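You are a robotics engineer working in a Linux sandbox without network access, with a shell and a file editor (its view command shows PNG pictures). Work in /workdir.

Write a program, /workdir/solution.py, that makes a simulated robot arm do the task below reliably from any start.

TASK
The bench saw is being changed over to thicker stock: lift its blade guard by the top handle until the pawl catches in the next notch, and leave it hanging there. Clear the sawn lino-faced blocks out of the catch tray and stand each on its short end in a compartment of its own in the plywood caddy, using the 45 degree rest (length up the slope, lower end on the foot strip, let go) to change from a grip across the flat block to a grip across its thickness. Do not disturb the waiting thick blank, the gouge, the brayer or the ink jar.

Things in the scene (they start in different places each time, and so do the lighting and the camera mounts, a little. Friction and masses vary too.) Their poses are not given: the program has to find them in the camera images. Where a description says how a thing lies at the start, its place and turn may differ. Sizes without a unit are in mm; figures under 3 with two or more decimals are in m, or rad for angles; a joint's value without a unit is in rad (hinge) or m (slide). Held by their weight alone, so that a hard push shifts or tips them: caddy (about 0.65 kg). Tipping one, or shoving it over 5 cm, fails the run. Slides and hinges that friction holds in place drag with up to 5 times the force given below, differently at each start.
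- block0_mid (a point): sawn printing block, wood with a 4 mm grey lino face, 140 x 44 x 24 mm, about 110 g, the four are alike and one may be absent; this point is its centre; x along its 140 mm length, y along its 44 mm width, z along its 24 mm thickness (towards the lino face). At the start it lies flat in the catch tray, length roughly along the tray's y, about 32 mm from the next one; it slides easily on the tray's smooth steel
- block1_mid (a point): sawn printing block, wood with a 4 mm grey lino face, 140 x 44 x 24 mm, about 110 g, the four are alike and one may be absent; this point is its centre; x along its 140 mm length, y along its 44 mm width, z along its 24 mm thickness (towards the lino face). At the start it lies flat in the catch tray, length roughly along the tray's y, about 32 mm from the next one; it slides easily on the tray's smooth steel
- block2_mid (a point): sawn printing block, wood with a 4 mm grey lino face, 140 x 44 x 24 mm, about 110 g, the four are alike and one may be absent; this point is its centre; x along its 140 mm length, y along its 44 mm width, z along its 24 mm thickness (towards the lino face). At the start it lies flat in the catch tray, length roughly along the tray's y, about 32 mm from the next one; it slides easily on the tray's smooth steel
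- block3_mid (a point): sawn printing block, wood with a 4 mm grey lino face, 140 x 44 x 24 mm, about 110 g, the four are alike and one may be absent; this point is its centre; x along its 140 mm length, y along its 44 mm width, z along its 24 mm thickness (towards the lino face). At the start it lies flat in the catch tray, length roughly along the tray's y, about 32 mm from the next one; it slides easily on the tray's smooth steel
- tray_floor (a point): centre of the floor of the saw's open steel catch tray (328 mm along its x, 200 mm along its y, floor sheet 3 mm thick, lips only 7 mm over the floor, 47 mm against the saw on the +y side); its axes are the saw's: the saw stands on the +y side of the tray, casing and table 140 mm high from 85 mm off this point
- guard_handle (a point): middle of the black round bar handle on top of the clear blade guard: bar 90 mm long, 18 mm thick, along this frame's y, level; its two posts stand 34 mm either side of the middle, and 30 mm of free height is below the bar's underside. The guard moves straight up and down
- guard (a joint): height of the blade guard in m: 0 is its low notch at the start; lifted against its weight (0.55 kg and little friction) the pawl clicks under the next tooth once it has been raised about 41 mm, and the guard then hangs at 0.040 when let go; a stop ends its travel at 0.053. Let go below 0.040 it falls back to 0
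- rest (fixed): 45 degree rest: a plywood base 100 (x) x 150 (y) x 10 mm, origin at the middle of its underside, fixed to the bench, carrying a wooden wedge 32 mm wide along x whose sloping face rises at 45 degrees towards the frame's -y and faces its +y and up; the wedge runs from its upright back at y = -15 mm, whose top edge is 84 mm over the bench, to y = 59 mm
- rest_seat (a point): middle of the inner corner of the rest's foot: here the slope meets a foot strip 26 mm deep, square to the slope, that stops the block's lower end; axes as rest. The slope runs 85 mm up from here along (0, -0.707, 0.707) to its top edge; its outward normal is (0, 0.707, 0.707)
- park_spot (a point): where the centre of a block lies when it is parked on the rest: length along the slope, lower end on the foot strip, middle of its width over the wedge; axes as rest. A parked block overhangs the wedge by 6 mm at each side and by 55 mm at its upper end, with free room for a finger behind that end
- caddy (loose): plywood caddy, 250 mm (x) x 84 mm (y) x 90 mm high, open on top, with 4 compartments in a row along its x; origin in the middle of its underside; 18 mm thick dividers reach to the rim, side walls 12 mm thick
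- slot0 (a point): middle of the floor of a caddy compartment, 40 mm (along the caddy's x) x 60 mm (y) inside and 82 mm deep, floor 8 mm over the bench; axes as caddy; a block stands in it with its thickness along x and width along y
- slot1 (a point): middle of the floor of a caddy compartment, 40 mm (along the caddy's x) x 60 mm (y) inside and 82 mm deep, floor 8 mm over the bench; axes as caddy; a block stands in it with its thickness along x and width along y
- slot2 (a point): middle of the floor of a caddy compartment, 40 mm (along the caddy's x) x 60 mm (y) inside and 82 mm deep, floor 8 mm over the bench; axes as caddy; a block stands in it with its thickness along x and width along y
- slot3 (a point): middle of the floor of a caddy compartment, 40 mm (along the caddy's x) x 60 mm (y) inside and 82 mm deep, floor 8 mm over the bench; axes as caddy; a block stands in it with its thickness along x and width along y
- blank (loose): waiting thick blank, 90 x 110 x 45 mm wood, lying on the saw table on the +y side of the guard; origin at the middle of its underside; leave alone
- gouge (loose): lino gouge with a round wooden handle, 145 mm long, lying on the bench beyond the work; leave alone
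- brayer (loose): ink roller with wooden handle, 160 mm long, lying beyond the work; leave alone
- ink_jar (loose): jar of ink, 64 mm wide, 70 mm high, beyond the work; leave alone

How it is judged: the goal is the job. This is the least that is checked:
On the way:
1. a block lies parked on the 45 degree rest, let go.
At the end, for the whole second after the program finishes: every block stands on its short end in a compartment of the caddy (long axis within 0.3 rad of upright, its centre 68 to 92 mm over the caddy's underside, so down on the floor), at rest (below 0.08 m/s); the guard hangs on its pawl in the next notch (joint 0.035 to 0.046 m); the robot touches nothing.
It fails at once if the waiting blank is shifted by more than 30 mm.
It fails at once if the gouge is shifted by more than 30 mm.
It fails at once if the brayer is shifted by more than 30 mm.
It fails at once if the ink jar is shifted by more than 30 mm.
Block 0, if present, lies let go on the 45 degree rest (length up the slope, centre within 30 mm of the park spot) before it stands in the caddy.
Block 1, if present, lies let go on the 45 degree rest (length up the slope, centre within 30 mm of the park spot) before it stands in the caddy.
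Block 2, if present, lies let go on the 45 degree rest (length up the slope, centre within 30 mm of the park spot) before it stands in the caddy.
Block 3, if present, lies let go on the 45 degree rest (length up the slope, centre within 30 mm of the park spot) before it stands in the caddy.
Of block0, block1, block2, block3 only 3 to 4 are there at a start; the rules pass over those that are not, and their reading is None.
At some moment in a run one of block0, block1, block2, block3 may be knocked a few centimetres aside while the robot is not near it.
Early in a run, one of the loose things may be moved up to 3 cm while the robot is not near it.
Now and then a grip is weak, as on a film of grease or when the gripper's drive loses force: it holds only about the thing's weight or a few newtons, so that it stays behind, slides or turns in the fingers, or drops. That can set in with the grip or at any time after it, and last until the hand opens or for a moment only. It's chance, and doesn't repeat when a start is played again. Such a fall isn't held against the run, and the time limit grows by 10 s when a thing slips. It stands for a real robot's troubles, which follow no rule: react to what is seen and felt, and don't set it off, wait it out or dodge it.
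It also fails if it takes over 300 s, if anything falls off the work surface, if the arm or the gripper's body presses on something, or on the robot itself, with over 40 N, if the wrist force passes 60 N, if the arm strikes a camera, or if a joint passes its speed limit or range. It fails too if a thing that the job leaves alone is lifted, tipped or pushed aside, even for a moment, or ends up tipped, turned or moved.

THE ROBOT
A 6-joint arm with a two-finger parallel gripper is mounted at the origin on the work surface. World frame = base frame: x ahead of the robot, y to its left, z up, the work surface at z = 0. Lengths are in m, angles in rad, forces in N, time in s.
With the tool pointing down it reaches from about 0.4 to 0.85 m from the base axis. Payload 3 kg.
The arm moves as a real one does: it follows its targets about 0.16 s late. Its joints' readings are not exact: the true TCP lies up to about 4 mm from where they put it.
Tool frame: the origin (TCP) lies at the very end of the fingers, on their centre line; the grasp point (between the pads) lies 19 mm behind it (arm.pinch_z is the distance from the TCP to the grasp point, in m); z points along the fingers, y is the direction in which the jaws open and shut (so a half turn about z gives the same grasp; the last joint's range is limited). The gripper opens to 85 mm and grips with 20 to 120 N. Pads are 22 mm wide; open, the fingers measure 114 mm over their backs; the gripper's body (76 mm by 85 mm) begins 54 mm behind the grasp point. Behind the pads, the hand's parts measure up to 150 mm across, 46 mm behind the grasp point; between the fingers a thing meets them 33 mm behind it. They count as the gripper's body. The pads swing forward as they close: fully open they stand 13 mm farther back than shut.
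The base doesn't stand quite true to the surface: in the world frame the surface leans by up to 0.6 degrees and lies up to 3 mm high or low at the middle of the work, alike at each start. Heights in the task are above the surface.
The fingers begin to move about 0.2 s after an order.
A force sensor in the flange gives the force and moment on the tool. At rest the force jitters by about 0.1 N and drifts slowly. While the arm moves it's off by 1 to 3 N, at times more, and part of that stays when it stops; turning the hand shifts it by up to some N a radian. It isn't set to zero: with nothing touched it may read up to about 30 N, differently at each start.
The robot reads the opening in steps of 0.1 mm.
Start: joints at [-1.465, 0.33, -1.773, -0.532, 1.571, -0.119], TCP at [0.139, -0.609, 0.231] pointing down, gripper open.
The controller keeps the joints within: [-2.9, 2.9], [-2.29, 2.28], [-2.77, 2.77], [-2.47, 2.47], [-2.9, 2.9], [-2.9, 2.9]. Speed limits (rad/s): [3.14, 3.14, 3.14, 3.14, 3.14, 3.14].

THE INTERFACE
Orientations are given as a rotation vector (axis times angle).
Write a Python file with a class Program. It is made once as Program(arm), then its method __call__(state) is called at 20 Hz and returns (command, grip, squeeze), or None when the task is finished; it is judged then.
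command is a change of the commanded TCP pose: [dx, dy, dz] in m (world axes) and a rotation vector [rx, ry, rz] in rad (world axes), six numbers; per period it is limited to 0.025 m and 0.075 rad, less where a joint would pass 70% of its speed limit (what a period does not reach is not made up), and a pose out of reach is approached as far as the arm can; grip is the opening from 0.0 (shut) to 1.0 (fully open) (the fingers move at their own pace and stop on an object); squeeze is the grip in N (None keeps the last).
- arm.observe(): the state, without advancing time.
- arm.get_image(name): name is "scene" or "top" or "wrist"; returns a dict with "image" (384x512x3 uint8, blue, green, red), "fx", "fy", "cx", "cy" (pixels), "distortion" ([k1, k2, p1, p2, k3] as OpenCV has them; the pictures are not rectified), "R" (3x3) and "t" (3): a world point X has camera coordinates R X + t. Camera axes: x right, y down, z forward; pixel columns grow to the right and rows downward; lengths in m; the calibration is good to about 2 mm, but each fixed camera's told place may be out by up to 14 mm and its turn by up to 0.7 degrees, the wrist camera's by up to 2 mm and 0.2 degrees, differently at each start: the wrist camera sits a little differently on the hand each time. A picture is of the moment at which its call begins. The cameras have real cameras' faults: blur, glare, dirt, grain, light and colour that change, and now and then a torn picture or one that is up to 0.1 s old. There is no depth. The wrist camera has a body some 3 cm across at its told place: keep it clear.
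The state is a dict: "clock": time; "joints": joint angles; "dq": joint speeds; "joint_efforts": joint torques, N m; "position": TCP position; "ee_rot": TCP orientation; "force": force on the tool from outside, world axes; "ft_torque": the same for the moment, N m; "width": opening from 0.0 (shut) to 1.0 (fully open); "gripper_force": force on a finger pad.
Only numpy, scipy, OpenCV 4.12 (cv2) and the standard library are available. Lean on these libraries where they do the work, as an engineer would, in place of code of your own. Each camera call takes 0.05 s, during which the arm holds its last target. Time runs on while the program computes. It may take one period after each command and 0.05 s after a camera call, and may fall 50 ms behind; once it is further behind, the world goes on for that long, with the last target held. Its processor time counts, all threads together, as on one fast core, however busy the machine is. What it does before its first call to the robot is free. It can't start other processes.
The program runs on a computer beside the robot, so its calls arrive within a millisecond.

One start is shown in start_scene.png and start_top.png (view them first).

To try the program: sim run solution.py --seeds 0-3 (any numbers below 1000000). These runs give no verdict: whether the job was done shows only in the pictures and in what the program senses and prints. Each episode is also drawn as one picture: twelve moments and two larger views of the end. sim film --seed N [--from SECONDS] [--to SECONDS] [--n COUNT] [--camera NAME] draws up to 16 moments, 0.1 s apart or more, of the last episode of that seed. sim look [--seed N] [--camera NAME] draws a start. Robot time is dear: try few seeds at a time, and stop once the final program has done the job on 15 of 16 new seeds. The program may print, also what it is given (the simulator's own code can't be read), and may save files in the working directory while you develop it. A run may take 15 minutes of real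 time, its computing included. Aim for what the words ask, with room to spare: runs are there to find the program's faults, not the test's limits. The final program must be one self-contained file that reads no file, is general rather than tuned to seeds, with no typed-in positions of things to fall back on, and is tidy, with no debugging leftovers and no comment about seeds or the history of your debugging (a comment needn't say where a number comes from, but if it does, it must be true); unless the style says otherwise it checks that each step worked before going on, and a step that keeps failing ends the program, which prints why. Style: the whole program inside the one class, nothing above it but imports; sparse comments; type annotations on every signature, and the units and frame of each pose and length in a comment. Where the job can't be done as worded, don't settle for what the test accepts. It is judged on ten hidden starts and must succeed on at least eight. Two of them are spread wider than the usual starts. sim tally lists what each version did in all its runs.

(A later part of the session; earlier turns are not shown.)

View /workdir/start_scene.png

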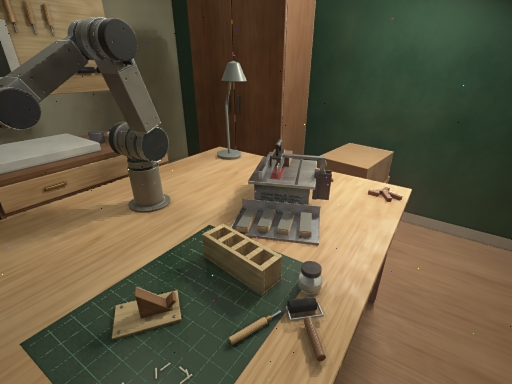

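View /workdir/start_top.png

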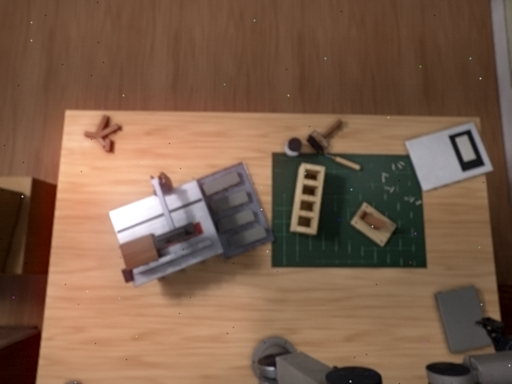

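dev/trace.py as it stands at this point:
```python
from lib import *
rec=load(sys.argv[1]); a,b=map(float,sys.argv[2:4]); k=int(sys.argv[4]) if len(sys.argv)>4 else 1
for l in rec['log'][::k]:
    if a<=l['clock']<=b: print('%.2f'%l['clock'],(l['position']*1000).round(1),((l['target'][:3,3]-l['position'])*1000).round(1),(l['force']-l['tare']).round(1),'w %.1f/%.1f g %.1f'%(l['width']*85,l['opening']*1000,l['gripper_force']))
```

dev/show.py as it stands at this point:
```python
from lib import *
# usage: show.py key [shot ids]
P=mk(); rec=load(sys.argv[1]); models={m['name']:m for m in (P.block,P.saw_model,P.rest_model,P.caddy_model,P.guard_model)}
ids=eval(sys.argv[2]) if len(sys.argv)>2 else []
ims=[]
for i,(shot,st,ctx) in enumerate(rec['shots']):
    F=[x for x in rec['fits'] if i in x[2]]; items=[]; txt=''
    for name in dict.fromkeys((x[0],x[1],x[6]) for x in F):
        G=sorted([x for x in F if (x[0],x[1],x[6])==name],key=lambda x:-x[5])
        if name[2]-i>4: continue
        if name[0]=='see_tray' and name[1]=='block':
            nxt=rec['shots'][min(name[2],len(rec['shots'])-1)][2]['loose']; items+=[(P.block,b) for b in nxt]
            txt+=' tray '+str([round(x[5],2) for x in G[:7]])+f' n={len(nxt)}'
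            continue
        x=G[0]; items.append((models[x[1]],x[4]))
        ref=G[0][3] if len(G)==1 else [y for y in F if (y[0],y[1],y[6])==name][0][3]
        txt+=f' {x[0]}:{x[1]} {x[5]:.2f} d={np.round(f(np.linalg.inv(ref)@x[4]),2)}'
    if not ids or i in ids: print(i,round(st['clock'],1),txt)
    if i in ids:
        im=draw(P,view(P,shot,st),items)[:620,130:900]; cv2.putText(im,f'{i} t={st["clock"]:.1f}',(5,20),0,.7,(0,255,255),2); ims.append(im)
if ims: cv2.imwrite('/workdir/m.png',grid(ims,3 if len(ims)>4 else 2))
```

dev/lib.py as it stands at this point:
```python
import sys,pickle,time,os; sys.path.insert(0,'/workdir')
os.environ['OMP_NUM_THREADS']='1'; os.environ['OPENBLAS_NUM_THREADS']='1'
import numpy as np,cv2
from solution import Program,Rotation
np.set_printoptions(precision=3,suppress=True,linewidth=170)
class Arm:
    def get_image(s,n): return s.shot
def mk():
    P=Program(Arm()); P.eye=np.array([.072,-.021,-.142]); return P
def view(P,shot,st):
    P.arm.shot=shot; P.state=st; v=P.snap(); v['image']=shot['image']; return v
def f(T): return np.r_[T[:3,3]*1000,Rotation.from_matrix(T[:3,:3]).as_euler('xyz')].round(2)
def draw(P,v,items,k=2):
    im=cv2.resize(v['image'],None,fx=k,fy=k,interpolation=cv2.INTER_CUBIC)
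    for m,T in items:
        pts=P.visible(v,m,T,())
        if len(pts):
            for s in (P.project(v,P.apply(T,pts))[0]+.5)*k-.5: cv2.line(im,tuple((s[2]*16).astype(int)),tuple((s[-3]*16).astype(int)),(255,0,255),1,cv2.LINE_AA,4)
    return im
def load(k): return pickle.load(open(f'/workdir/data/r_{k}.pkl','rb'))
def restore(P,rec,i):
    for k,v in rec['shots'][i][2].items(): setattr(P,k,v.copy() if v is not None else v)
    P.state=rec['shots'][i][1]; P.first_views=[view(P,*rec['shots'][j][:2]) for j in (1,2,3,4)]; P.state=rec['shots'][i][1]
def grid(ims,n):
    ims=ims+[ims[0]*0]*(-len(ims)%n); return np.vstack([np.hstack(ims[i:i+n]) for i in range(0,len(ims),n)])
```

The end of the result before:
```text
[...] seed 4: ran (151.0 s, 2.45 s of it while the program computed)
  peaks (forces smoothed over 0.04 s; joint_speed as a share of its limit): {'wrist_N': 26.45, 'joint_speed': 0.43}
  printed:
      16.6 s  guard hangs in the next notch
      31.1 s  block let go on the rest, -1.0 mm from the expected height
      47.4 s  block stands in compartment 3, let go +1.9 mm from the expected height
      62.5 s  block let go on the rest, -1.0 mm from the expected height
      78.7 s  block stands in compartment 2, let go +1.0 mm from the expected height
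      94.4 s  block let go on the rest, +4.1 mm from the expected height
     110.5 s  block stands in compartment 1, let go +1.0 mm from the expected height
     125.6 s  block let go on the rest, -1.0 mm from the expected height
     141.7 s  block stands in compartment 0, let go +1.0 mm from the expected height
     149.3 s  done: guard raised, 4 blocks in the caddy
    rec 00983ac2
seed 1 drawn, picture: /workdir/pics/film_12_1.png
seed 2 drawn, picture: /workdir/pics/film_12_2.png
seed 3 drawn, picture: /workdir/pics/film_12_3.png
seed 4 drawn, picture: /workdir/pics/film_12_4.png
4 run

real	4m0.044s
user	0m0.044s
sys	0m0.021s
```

```bash
cd /workdir; python3 dev/trace.py 00110be1 10.6 14 2; python3 dev/show.py 00110be1 "[5,6]"; cp m.png m2.png; python3 dev/show.py 003bf2e8 "range(21,30)"; python3 dev/trace.py 003bf2e8 92.5 96 2;  python3 dev/trace.py 00439b18 11.5 17 3
```

View /workdir/m2.png

View /workdir/m.png

```text
10.65 [417.5 404.5 284.4] [ -0.3  -1.2 -11.4] [ 0.6  0.2 -0.4] w 55.0/55.0 g 0.0
10.75 [417.2 404.2 277.9] [-0.  -1.  -9.7] [ 0.6  0.2 -0.4] w 55.0/55.0 g 0.0
10.85 [417.  404.1 272.4] [ 0.2 -0.8 -9. ] [0.3 0.9 0.3] w 55.0/55.0 g 0.0
10.95 [416.8 403.9 267.1] [ 0.4 -0.7 -8.6] [0.6 0.6 0.2] w 55.0/55.0 g 0.0
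11.05 [416.7 403.8 262.1] [ 0.5 -0.6 -8.4] [0.3 0.4 0.3] w 55.0/55.0 g 0.0
11.15 [416.6 403.8 257.1] [ 0.6 -0.5 -8.3] [ 0.8 -0.2 -0.4] w 55.0/55.0 g 0.0
11.25 [416.5 403.7 252.4] [ 0.6 -0.5 -3.6] [ 0.6  0.  -0.5] w 55.0/55.0 g 0.0
11.35 [416.5 403.7 250.2] [ 0.7 -0.5 -1.4] [ 0.9  0.4 -0.4] w 55.0/52.0 g 0.0
11.45 [416.5 403.7 249.6] [ 0.6 -0.4 -0.8] [ 0.9  0.  -0. ] w 55.0/46.0 g 0.0
11.55 [416.7 403.5 249.5] [ 0.5 -0.3 -0.7] [1.1 0.1 0.1] w 52.1/40.0 g 0.0
11.65 [416.7 403.5 249.4] [ 0.5 -0.3 -0.6] [ 1. -0. -0.] w 46.2/34.0 g 0.0
11.75 [416.6 403.5 249.4] [ 0.5 -0.3 -0.6] [ 1.   0.2 -0. ] w 40.2/28.0 g 0.0
11.85 [416.6 403.5 249.4] [ 0.5 -0.3 -0.6] [ 0.9 -0.1  0.1] w 34.1/22.0 g 0.0
11.95 [416.6 403.5 249.4] [ 0.5 -0.3 -0.6] [ 0.8 -0.2 -0. ] w 28.2/16.0 g 0.0
12.05 [417.  403.1 249.4] [ 0.1  0.1 -0.6] [ 0.9 -0.3 -0. ] w 22.2/10.0 g 0.0
12.15 [416.9 403.  249.2] [ 0.3  0.3 -0.4] [-29.7 -22.3  25.7] w 19.9/0.0 g 18.8
12.25 [416.9 403.  249.3] [ 0.3  0.2 -0.5] [-29.5 -22.2  26.1] w 19.9/0.0 g 18.9
12.35 [416.9 403.  249.2] [ 0.3  0.2 -0.4] [-29.6 -22.4  26.1] w 19.9/0.0 g 18.9
12.45 [416.9 403.  249.2] [ 0.3  0.2 -0.5] [-29.6 -22.4  26.2] w 19.9/0.0 g 18.9
12.55 [416.9 403.  249.2] [ 0.3  0.2 -0.5] [-29.7 -22.3  26.1] w 19.9/0.0 g 18.9
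12.65 [416.9 403.  249.2] [ 0.3  0.2 -0.4] [-29.7 -22.2  26.3] w 19.9/0.0 g 18.9
12.75 [416.9 403.  249.2] [ 0.3  0.2 -0.4] [-29.8 -22.4  26.1] w 19.9/55.0 g 18.9
12.85 [416.9 403.  249.3] [ 0.2  0.3 -0.5] [-29.6 -22.1  26.3] w 19.9/55.0 g 18.9
12.95 [417.  403.  249.2] [ 0.2  0.3 -0.4] [1.  0.4 1.4] w 25.8/55.0 g 0.0
13.05 [417.  402.9 249.2] [ 0.2  0.3 -0.4] [ 0.4 -0.2  0.6] w 40.6/55.0 g 0.0
13.15 [417.  402.9 249.2] [ 0.2  0.3 -0.4] [ 0.4 -0.3  0.1] w 54.4/55.0 g 0.0
13.25 [417.  403.  249.2] [ 0.2  0.3 -0.4] [ 0.5 -0.2  0.2] w 55.0/55.0 g 0.0
13.35 [416.9 402.9 249.2] [-0.6 -0.1 14.2] [ 0.6 -0.1  0.2] w 55.0/55.0 g 0.0
13.45 [415.3 401.7 251.3] [ 0.3  0.7 26.7] [ 0.2 -0.3 -1.2] w 55.0/55.0 g 0.0
13.55 [415.  401.5 263.6] [-0.2  0.4 28.9] [ 0.7  0.7 -0.3] w 55.0/55.0 g 0.0
13.65 [414.6 401.2 277.7] [-0.6  0.4 29.4] [ 1.3  0.3 -1. ] w 55.0/55.0 g 0.0
13.75 [414.1 400.8 292.2] [-1.   0.3 29.6] [ 1.4  0.  -0.3] w 55.0/55.0 g 0.0
13.85 [413.6 400.4 306.7] [-1.3  0.3 29.7] [ 0.9  0.8 -1.4] w 55.0/55.0 g 0.0
13.95 [413.1 400.1 321.2] [-1.2  0.4 22.4] [ 0.1  0.6 -0.3] w 55.0/55.0 g 0.0
5 9.6  see_guard:guard 0.64 d=[ 5.86 -0.59  0.14  0.    0.    0.  ]
6 14.4  see_guard:guard 0.59 d=[ 4.87 -0.68  0.06  0.   -0.   -0.  ]
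21 81.3  see_tray:saw 0.58 d=[-0.03 -0.39 -0.02 -0.   -0.    0.  ] tray [0.57, 0.53, 0.42, 0.41, 0.4, 0.38, 0.37] n=1
22 82.7  see_tray:saw 0.58 d=[-0.03 -0.39 -0.02 -0.   -0.    0.  ] tray [0.57, 0.53, 0.42, 0.41, 0.4, 0.38, 0.37] n=1
23 84.1  see_block:block 0.57 d=[ 3.17 -0.94 -0.27 -0.    0.    0.01]
24 91.3  see_held:block 0.67 d=[-42.78  -1.04   2.04  -0.    -0.14  -0.  ]
25 98.0  see_block:block 0.28 d=[-1.05 -0.12  1.42 -0.    0.01  0.  ]
26 103.5  check_rest:block 0.66 d=[ 1.3  -2.82 -2.11 -0.    0.08  0.  ]
27 104.8  check_rest:block 0.66 d=[ 1.3  -2.82 -2.11 -0.    0.08  0.  ]
28 106.4  see_block:block 0.69 d=[-2.06 -0.62 -0.34  0.    0.02 -0.01]
29 113.3  see_held:block 0.72 d=[ 1.17  2.85  0.6   0.   -0.    0.  ] find:caddy 0.71 d=[ 1.86 -1.45  0.54 -0.   -0.    0.  ]
92.54 [ 513.3 -384.7  138.9] [  0.1   0.3 -11.9] [-0.2 -0.6  0. ] w 42.5/0.0 g 52.2
92.64 [ 513.2 -384.7  131.5] [  0.1   0.3 -12.2] [-0.5 -0.4 -0.1] w 42.5/0.0 g 52.2
92.74 [ 513.3 -384.6  124. ] [  0.1   0.3 -12.3] [-0.1 -0.4 -0.2] w 42.5/0.0 g 52.2
92.84 [ 513.3 -384.6  116.3] [  0.1   0.3 -12.4] [-0.5 -0.  -0.2] w 42.5/0.0 g 52.2
92.94 [ 513.3 -384.6  108.7] [ 0.   0.3 -9.4] [-0.1 -0.6  0.7] w 42.5/0.0 g 52.2
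93.04 [ 513.2 -384.6  102.6] [ 0.2  0.2 -4.8] [ 0.3 -0.8  0.2] w 42.5/0.0 g 52.2
93.14 [ 513.3 -384.6   99.7] [ 0.1  0.2 -3.4] [ 0.2 -0.7  0.4] w 42.5/0.0 g 52.2
93.24 [ 513.3 -384.7   97.8] [ 0.   0.3 -3.1] [-0.3 -1.  -0. ] w 42.5/0.0 g 52.2
93.34 [ 513.3 -384.7   96.2] [ 0.   0.3 -3. ] [-0.2 -0.3 -0.1] w 42.5/0.0 g 52.2
93.44 [ 513.3 -384.7   94.6] [-0.   0.3 -3.1] [-0.9 -0.3 -0. ] w 42.5/0.0 g 52.2
93.54 [ 513.3 -384.7   93. ] [ 0.   0.3 -3. ] [-0.2 -0.2  0.1] w 42.5/0.0 g 52.2
93.64 [ 513.3 -384.7   91.4] [ 0.   0.3 -3. ] [ 0.  -0.4  0.4] w 42.5/0.0 g 52.2
93.74 [ 513.3 -384.6   89.9] [ 0.   0.2 -3. ] [ 0.5 -0.6  0.4] w 42.5/0.0 g 52.2
93.84 [ 513.3 -384.6   88.3] [ 0.   0.3 -3. ] [-0.2 -0.7  0.3] w 42.5/0.0 g 52.2
93.94 [ 513.3 -384.8   87. ] [ 0.   0.4 -3.3] [-2.  -1.8  3.7] w 42.5/0.0 g 52.3
94.04 [ 513.4 -385.3   86.7] [-0.1  0.4  2.3] [-1.9 -2.4  5.8] w 42.5/0.0 g 52.3
94.14 [ 513.4 -385.3   86.7] [-0.   0.4  1.3] [-2.4 -2.4  5.4] w 42.5/69.3 g 52.3
94.24 [ 513.2 -385.2   86.6] [0.1 0.4 1.4] [-2.  -4.8  7.7] w 42.5/69.3 g 52.4
94.34 [ 512.9 -385.    86.2] [0.4 0.1 1.8] [-0.1 -0.3  2. ] w 48.2/69.3 g 0.0
94.44 [ 512.6 -384.8   85.9] [ 0.7 -0.   2.1] [-0.3 -0.3  1.6] w 62.7/69.3 g 0.0
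94.54 [ 512.6 -384.8   86.4] [ 0.8 -0.   1.6] [ 0.  -0.2  1.6] w 69.2/69.3 g 0.0
94.64 [ 512.7 -384.9   87.3] [4.8 4.6 6.6] [ 0.1 -0.1  1.5] w 69.2/69.3 g 0.0
94.74 [ 512.8 -381.9   89.1] [13.1 10.6 16.7] [-0.8 -0.6 -0.4] w 69.2/69.3 g 0.0
94.84 [ 519.  -375.2   97.7] [15.4 13.1 19.9] [-0.8 -1.3  0.3] w 69.2/69.3 g 0.0
94.94 [ 527.1 -366.9  108.9] [15.7 13.9 20.6] [-0.5 -1.   0.5] w 69.2/69.3 g 0.0
95.04 [ 535.2 -358.4  120. ] [ 8.   5.  12.8] [0.1 0.9 1.1] w 69.2/50.0 g 0.0
95.14 [ 539.2 -354.4  127.5] [ 4.9 -0.1 15.1] [ 0.2 -0.3  0.9] w 69.2/50.0 g 0.0
95.24 [ 541.3 -353.8  136. ] [ 2.1 -2.9 22.2] [ 0.  -0.3  0.2] w 56.3/50.0 g 0.0
95.34 [ 543.4 -352.5  148.2] [-4.6 -7.4 24. ] [ 1.5  1.4 -0.3] w 50.0/50.0 g 0.0
95.44 [ 542.1 -353.3  162. ] [-10.1  -9.5  18.9] [0.1 0.2 0.6] w 50.0/50.0 g 0.0
95.54 [ 537.2 -355.9  173.1] [-12.9  -9.4  13.5] [-0.2  0.4  1.9] w 50.0/50.0 g 0.0
95.64 [ 530.1 -358.7  180.7] [-14.2  -8.8   9.4] [-0.5 -0.9  0.8] w 50.0/50.0 g 0.0
95.74 [ 522.2 -361.1  185.6] [-14.4  -8.1   6.5] [ 0.9 -0.6  0.4] w 50.0/50.0 g 0.0
95.84 [ 514.  -363.1  188.7] [-13.8  -7.5   4.6] [-0.  -0.3  1.2] w 50.0/50.0 g 0.0
95.94 [ 506.1 -364.6  190.4] [-12.6  -7.2   3.5] [ 0.  -0.7  1. ] w 50.0/50.0 g 0.0
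11.64 [530.9 390.1 288.1] [ -0.7  -0.  -11.8] [-0.1 -0.3  0.7] w 55.0/55.0 g 0.0
11.79 [530.7 390.1 278.2] [-0.5  0.  -9.2] [ 0.3 -0.  -0.3] w 55.0/55.0 g 0.0
11.94 [530.5 389.9 270.3] [-0.3  0.2 -8.6] [ 0.8  0.1 -0.1] w 55.0/55.0 g 0.0
12.09 [530.3 389.9 262.7] [-0.2  0.2 -8.3] [0.6 0.2 0.1] w 55.0/55.0 g 0.0
12.24 [530.2 389.9 255.3] [-0.1  0.2 -5.8] [0.1 0.5 0.1] w 55.0/55.0 g 0.0
12.39 [530.2 389.8 250.9] [-0.   0.3 -1.3] [-0.2  0.2  0. ] w 55.0/52.0 g 0.0
12.54 [530.2 389.8 250.3] [-0.1  0.2 -0.7] [0.3 0.1 0. ] w 55.0/43.0 g 0.0
12.69 [530.2 389.8 250.2] [-0.   0.2 -0.6] [0.2 0.2 0. ] w 46.2/34.0 g 0.0
12.84 [530.2 389.8 250.1] [-0.   0.3 -0.6] [0.4 0.3 0.2] w 37.2/25.0 g 0.0
12.99 [530.2 389.8 250.1] [-0.   0.3 -0.6] [0.4 0.1 0.3] w 28.2/16.0 g 0.0
13.14 [530.2 389.8 250.1] [-0.1  0.3 -0.6] [0.5 0.2 0.2] w 19.2/0.0 g 0.0
13.29 [530.1 390.  250.2] [ 0.1  0.1 -0.6] [-11.1  -7.2   8.1] w 17.2/0.0 g 22.0
13.44 [530.1 390.  250.2] [ 0.1  0.1 -0.6] [-11.2  -7.2   8. ] w 17.2/0.0 g 22.0
13.59 [530.1 390.  250.1] [0.1 0.1 6.9] [-11.1  -7.2   8.1] w 17.2/0.0 g 22.0
13.74 [529.6 389.7 250.3] [ 0.5  0.4 14.2] [18.3 12.4 -7.3] w 17.2/0.0 g 21.0
13.89 [529.6 389.7 256.1] [ 0.6  0.4 16. ] [15.8 13.9 -7.4] w 17.2/0.0 g 21.0
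14.04 [529.6 389.7 263.3] [ 0.6  0.3 16.2] [14.1 13.4 -7.4] w 17.2/0.0 g 20.9
14.19 [529.5 389.8 270.6] [ 0.6  0.3 16.5] [13.5 12.3 -8.2] w 17.2/0.0 g 20.8
14.34 [529.5 389.8 277.8] [ 0.6  0.3 16.8] [11.2 12.9 -8.4] w 17.2/0.0 g 20.8
14.49 [529.5 389.8 285.1] [ 0.7  0.3 15.5] [ 9.  13.7 -8.3] w 17.2/0.0 g 20.8
14.64 [529.5 389.9 290.8] [ 0.7  0.2 12.8] [ 5.5 12.6 -7.2] w 17.2/0.0 g 20.9
14.79 [529.5 389.9 294.2] [ 0.7  0.2 12.4] [ 5.4 13.4 -7.4] w 17.2/0.0 g 20.9
14.94 [529.5 389.9 297.1] [ 0.7  0.2 11.4] [ 4.3 13.4 -7.5] w 17.2/0.0 g 20.9
15.09 [529.4 390.  298.9] [0.7 0.1 9.7] [ 6.4  8.4 -6.8] w 17.2/0.0 g 20.9
15.24 [529.4 390.  299.3] [0.7 0.1 8.3] [ 6.8  8.4 -6.9] w 17.2/0.0 g 20.9
15.39 [529.4 390.  299.2] [0.8 0.1 5.4] [ 6.5  8.2 -6.7] w 17.2/0.0 g 20.9
15.54 [529.6 390.1 299.4] [0.6 0.  2.2] [-3.8  1.3 -5.4] w 17.2/0.0 g 21.0
15.69 [529.6 390.1 298.2] [ 0.5 -0.   0.4] [-4.9  0.3 -4.5] w 17.2/0.0 g 21.3
15.84 [529.7 390.1 296.9] [ 0.5  0.  -1.3] [-5.   0.6 -4.4] w 17.2/0.0 g 21.2
15.99 [529.7 390.1 295.6] [ 0.5 -0.  -3. ] [-5.1  0.7 -4.1] w 17.2/0.0 g 21.2
16.14 [529.8 390.1 294.4] [ 0.4 -0.1 -3.8] [-4.7  0.3 -4.2] w 17.2/55.0 g 21.2
16.29 [529.8 390.1 293.4] [ 0.4 -0.1 -2.8] [-6.5 -1.3 -3.8] w 17.2/55.0 g 21.3
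16.44 [530.3 390.3 293. ] [-0.1 -0.2 -2.4] [-0.3 -0.1 -0.1] w 37.9/55.0 g 0.0
16.59 [530.3 390.3 292.2] [-0.1 -0.2 -1.7] [ 0.2  0.1 -0.3] w 55.0/55.0 g 0.0
16.74 [530.3 390.3 291.9] [-0.7 -0.8  5.4] [ 0.1  0.3 -0.3] w 55.0/55.0 g 0.0
16.89 [528.1 389.1 291.7] [-0.2 -1.2 25.9] [ 0.9 -0.4 -2.3] w 55.0/55.0 g 0.0
```

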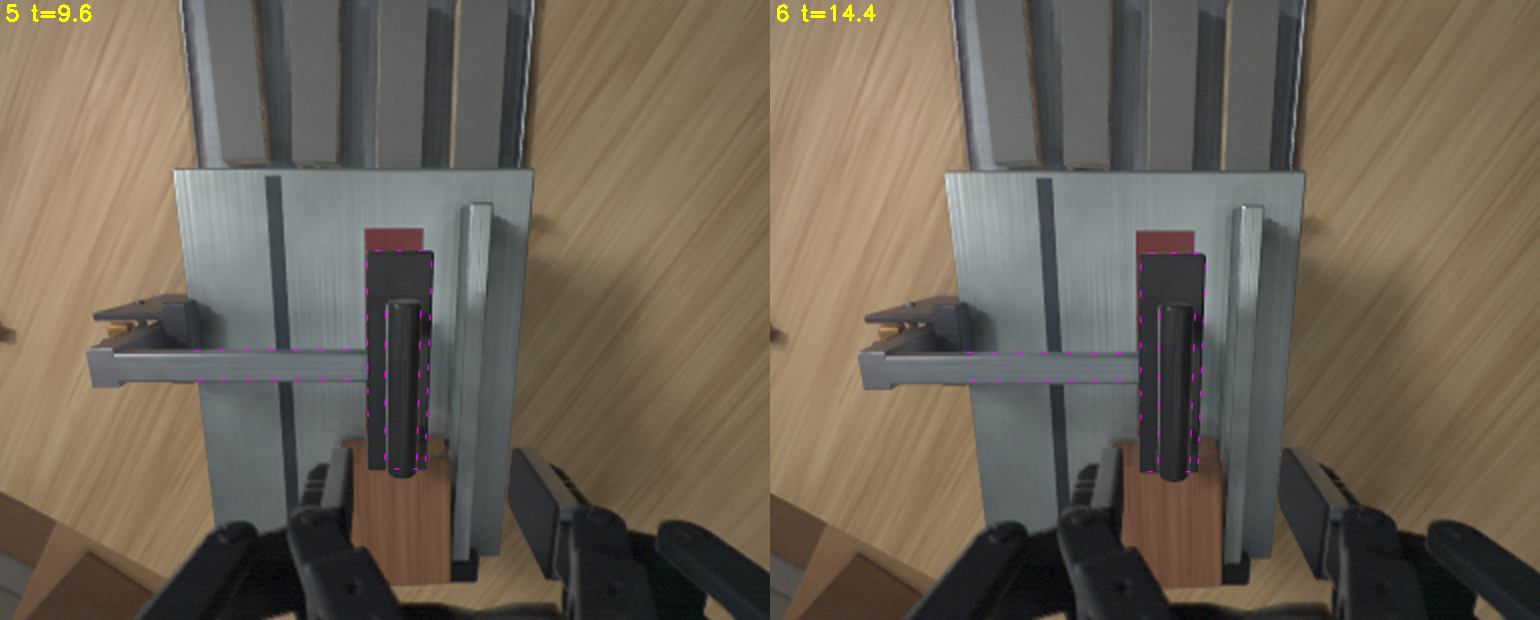

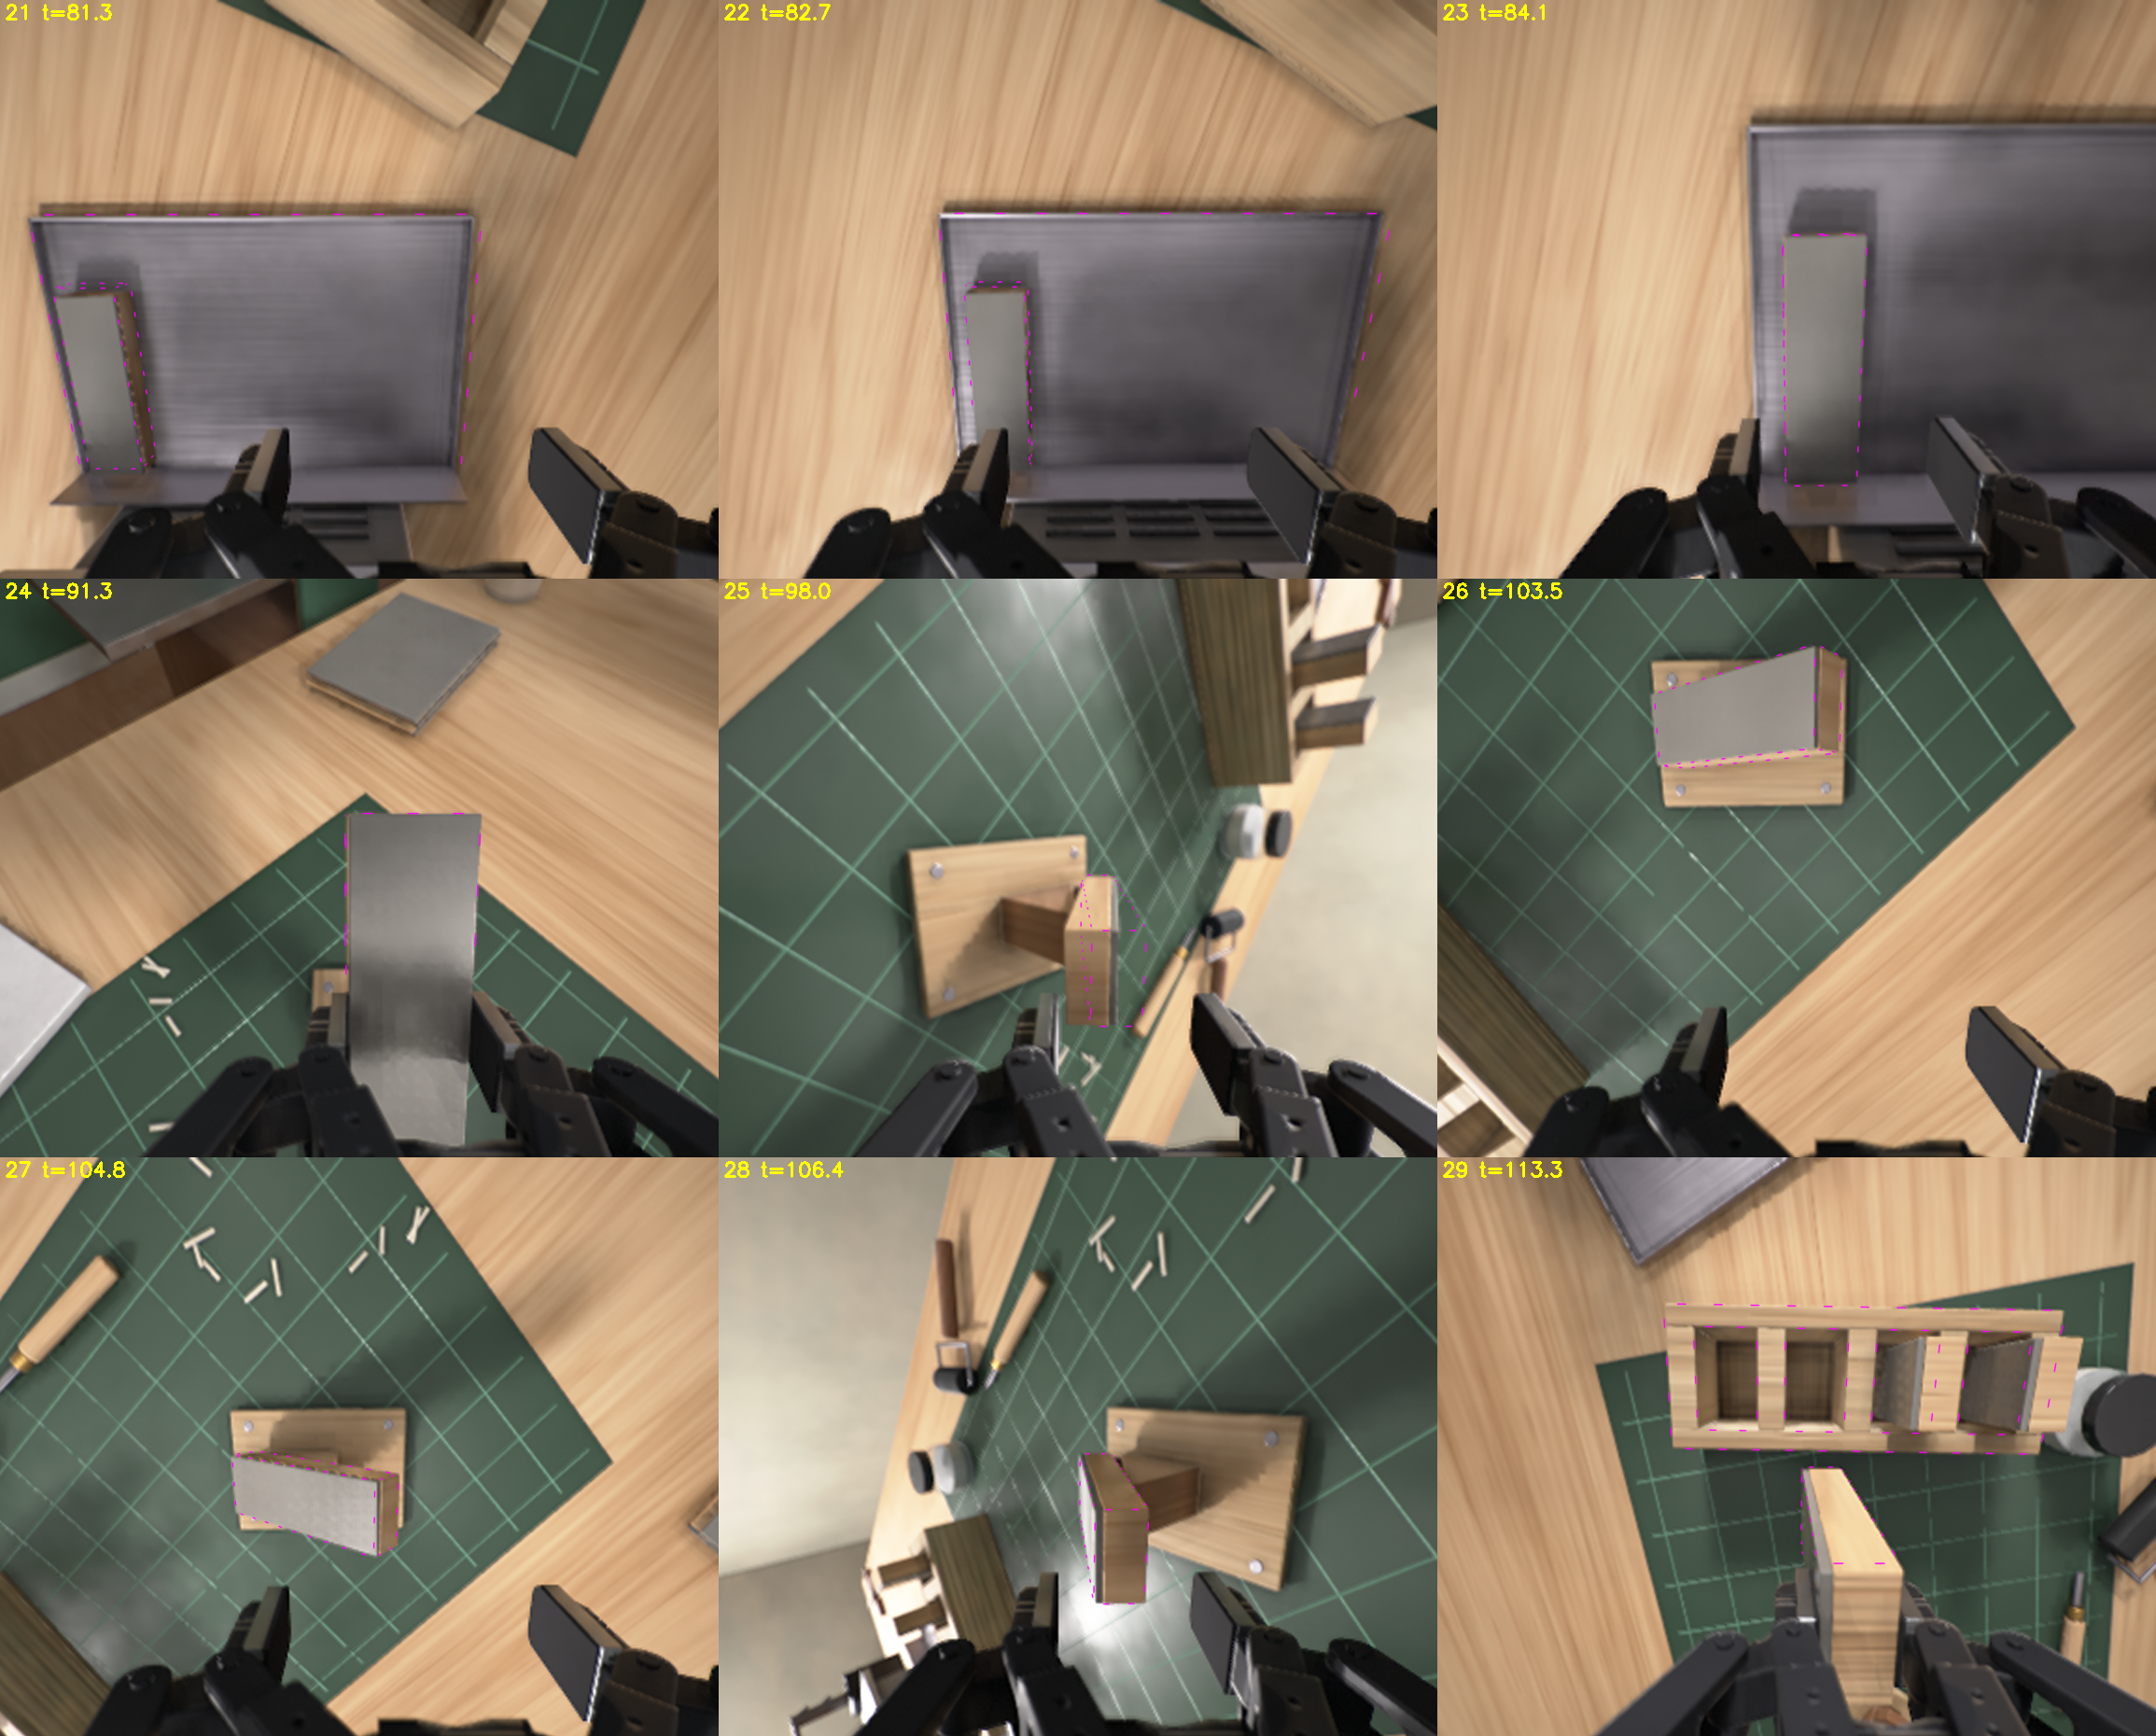

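```bash
cd /workdir; cat > dev/t9.py <<'E'
from lib import *
P=mk(); ims=[]
e=[]
for s in (1,-1):
    e+=[((-11,s*42.5,-13),(11,s*42.5,-13)),((11,s*42.5,-13),(11,s*49,-13)),((11,s*49,-13),(11,s*49,-30)),((-11,s*42.5,-13),(-11,s*42.5,-45))]
m=P.model('f',e,e,[],6)
for k in ['00439b18','00110be1','00051a68','003bf2e8','00983ac2']:
    rec=load(k); vs=[]
    for i in (1,2,3,4):
        v=view(P,*rec['shots'][i][:2]); T=P.tool(); v['free']=v['free']*0+1; v['P']=v['P']@T; v['eye']=P.apply(np.linalg.inv(T),v['eye']); vs.append(v)
    T,sc=P.fit(m,np.eye(4),vs,(.003,.003,.003,1e-5,1e-5,1e-5),5); print(k,v['eye']*1000,f(T),round(sc,2),[f(P.fit(m,np.eye(4),[v],(.003,.003,.003,1e-5,1e-5,1e-5),5)[0])[1] for v in vs])
    ims.append(draw(P,vs[3],[(m,T)],6)[215*6:310*6,180*6:420*6])
    for x in rec['fits']:
        pass
    F=[x for x in rec['fits'] if x[0]=='see_stowed' and len(x[2])==2]
    print('   slots',[round(max(y[5] for y in F[i:i+9]),2) for i in range(0,len(F),9)], [round(max(y[5] for y in [x for x in rec['fits'] if x[0]=='see_stowed' and x[2]==[i]]),2) for i in sorted({x[2][0] for x in rec['fits'] if x[0]=='see_stowed' and len(x[2])==1})])
cv2.imwrite('m.png',np.vstack(ims[:3]))
E
python3 dev/t9.py;python3 dev/trace.py 00439b18 30 31.2 1; python3 dev/trace.py 00439b18 44.8 47 2
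```

View /workdir/m.png

```text
00439b18 [  71.929  -21.238 -141.871] [-0.87  0.14 -1.9   0.   -0.   -0.  ] 0.65 [np.float64(0.17), np.float64(0.14), np.float64(0.15), np.float64(0.07)]
   slots [0.32, 0.52, 0.61, 0.63] [0.55, 0.52, 0.5]
00110be1 [  71.927  -21.248 -141.841] [-0.78 -1.71 -1.29  0.   -0.   -0.  ] 0.72 [np.float64(-1.79), np.float64(-1.78), np.float64(-1.74), np.float64(-1.52)]
   slots [] []
00051a68 [  71.932  -21.205 -141.848] [-1.77 -0.12 -0.96 -0.   -0.    0.  ] 0.7 [np.float64(-0.16), np.float64(-0.16), np.float64(-0.09), np.float64(-0.14)]
   slots [0.32, 0.54, 0.58, 0.61] [0.59, 0.55, 0.54]
003bf2e8 [  71.937  -21.241 -141.843] [ 0.26 -0.52 -2.2   0.   -0.   -0.  ] 0.66 [np.float64(-0.52), np.float64(-0.52), np.float64(-0.39), np.float64(-0.62)]
   slots [0.31, 0.64, 0.63, 0.61] [0.57, 0.53, 0.63]
00983ac2 [  71.936  -21.258 -141.854] [ 0.55 -0.55  0.05  0.   -0.   -0.  ] 0.67 [np.float64(-0.56), np.float64(-0.54), np.float64(-0.51), np.float64(-0.67)]
   slots [0.57, 0.57, 0.65, 0.62] [0.53, 0.65, 0.56, 0.55]
30.01 [ 499.  -138.1   88.8] [-0.   0.3 -3. ] [ 0.4 -0.2 -0.1] w 42.7/0.0 g 52.8
30.06 [ 499. -138.   88.] [-0.   0.3 -3. ] [ 0.3 -0.6  0.1] w 42.7/0.0 g 52.8
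30.11 [ 499.  -138.1   87.2] [-0.   0.3 -3. ] [ 0.  -0.7  0.1] w 42.7/0.0 g 52.8
30.16 [ 499.  -138.1   86.4] [ 0.   0.3 -3. ] [ 0.5 -0.2  0.2] w 42.7/0.0 g 52.8
30.21 [ 499.  -138.    85.6] [-0.   0.2 -3. ] [ 0.1 -0.5  0.1] w 42.7/0.0 g 52.8
30.26 [ 499.  -138.    84.8] [-0.   0.2 -3. ] [ 0.2  0.1 -0. ] w 42.7/0.0 g 52.8
30.31 [ 499.  -138.    84.1] [-0.   0.2 -3. ] [ 0.6 -0.3  0.1] w 42.7/0.0 g 52.8
30.36 [ 499.  -138.    83.3] [-0.   0.3 -3. ] [ 0.5 -0.5 -0.5] w 42.7/0.0 g 52.8
30.41 [ 499.  -138.    82.5] [ 0.   0.2 -3. ] [ 0.8 -0.5 -0.2] w 42.7/0.0 g 52.8
30.46 [ 499.  -138.    81.7] [-0.   0.2 -3. ] [ 0.6 -0.6 -0.1] w 42.7/0.0 g 52.8
30.51 [ 499.  -138.    80.9] [-0.   0.3 -3. ] [ 0.3 -0.4 -0.2] w 42.7/0.0 g 52.8
30.56 [ 499.  -138.    80.1] [-0.   0.2 -3. ] [ 0.1 -0.8  0.1] w 42.7/0.0 g 52.8
30.61 [ 499.  -138.    79.3] [ 0.   0.2 -3. ] [ 0.5 -0.5 -0. ] w 42.7/0.0 g 52.8
30.66 [ 499.  -138.    78.6] [-0.   0.3 -3. ] [ 0.2 -0.5  0.3] w 42.7/0.0 g 52.8
30.71 [ 499.2 -138.    77.9] [-0.2  0.3 -2.3] [0.9 1.4 3.2] w 42.7/69.4 g 53.2
30.76 [ 499.4 -138.    77.4] [-0.4  0.3 -1.8] [1.4 2.3 5.1] w 42.7/69.4 g 53.4
30.81 [ 499.6 -137.9   77.1] [-0.6  0.1 -1.5] [2.1 3.3 5.6] w 42.7/69.4 g 53.5
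30.86 [ 499.7 -137.9   76.9] [-0.7  0.1 -1.3] [2.3 4.7 8.4] w 42.7/69.4 g 53.9
30.91 [ 499.5 -137.9   76.6] [-0.5  0.1 -1. ] [-0.1 -0.4  1.6] w 48.5/69.4 g 0.0
30.96 [ 499.4 -137.9   76.4] [-0.4  0.1 -0.9] [-0.2 -0.6  1.6] w 55.8/69.4 g 0.0
31.01 [ 499.1 -137.9   76.2] [-0.1  0.1 -0.6] [ 0.2 -0.4  0.9] w 63.0/69.4 g 0.0
31.06 [ 498.9 -137.8   76. ] [ 0.1  0.  -0.4] [ 0.1 -0.6  1.1] w 68.9/69.4 g 0.0
31.11 [ 498.8 -137.8   76. ] [ 0.2  0.  -0.4] [ 0.2 -0.6  1. ] w 69.3/69.4 g 0.0
31.16 [ 498.8 -137.8   76. ] [ 0.2 -0.  -0.4] [ 0.2 -0.4  1.1] w 69.3/69.4 g 0.0
44.81 [ 485.  -430.   139.1] [ 0.   0.3 -3.9] [-0.1 -0.5  0.2] w 23.2/0.0 g 50.2
44.91 [ 485.  -430.   136.9] [ 0.   0.2 -3.9] [ 0.4 -0.1  0.1] w 23.2/0.0 g 50.2
45.01 [ 485.  -430.   134.8] [-0.   0.3 -3.9] [ 0.2 -0.8  0.4] w 23.2/0.0 g 50.2
45.11 [ 485.  -429.9  132.6] [-0.   0.2 -3.9] [-0.6 -1.  -0.1] w 23.2/0.0 g 50.2
45.21 [ 485.  -429.9  130.4] [-0.   0.2 -3.9] [-0.2 -0.8  0.4] w 23.2/0.0 g 50.2
45.31 [ 485.  -430.   128.3] [-0.   0.2 -3.9] [-0.5  0.1  0.1] w 23.2/0.0 g 50.2
45.41 [ 485.  -430.   126.1] [-0.   0.2 -3.9] [-0.3 -0.5  0.3] w 23.2/0.0 g 50.2
45.51 [ 485.  -429.9  123.9] [-0.   0.2 -3.9] [-0.3 -0.8  0.1] w 23.2/0.0 g 50.2
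45.61 [ 485.  -430.   121.8] [-0.   0.3 -3.9] [-0.7 -0.9 -0.2] w 23.2/0.0 g 50.2
45.71 [ 485.  -429.9  119.6] [-0.   0.2 -3.9] [-0.4 -0.1  0.8] w 23.2/0.0 g 50.2
45.81 [ 485.  -429.9  117.4] [-0.   0.2 -3.9] [-0.4 -0.5  0.3] w 23.2/0.0 g 50.2
45.91 [ 485.1 -430.1  115.6] [-0.1  0.4 -2.1] [-2.   0.6  9.4] w 23.2/38.6 g 51.3
46.01 [ 485.5 -430.5  115.6] [-0.5  0.8 -2. ] [-2.7  2.2 12.3] w 23.2/38.6 g 51.9
46.11 [ 485.4 -430.3  114.7] [-0.3  0.6 -1.2] [-0.1 -0.5  1.4] w 36.5/38.6 g 0.0
46.21 [ 485.2 -430.2  114.3] [-0.2  0.4 -0.8] [ 0.2 -0.7  1.3] w 38.7/38.6 g 0.0
46.31 [ 484.9 -429.8  114. ] [ 0.1  0.1 -0.4] [-0.1 -0.4  1. ] w 38.7/38.6 g 0.0
46.41 [ 484.9 -429.9  113.9] [ 0.1  0.1 -0.4] [-0.2 -0.4  1.1] w 38.7/38.6 g 0.0
46.51 [ 484.9 -429.8  113.9] [0.1 0.1 9.1] [ 0. -0.  0.] w 38.7/38.6 g 0.0
46.61 [ 484.1 -428.9  115. ] [ 0.9 -0.8 17.5] [ 0.6 -0.3 -0.8] w 38.7/38.6 g 0.0
46.71 [ 482.8 -427.5  121.6] [ 2.2 -2.3 20.3] [-0.5  0.8 -0.6] w 38.7/38.6 g 0.0
46.81 [ 483.7 -428.6  133.3] [ 1.3 -1.2 18. ] [-0.8  0.5  0.3] w 38.7/38.6 g 0.0
46.91 [ 484.4 -429.2  144.4] [ 0.7 -0.5 16.4] [-0.2  0.5 -0.1] w 38.7/38.6 g 0.0
```

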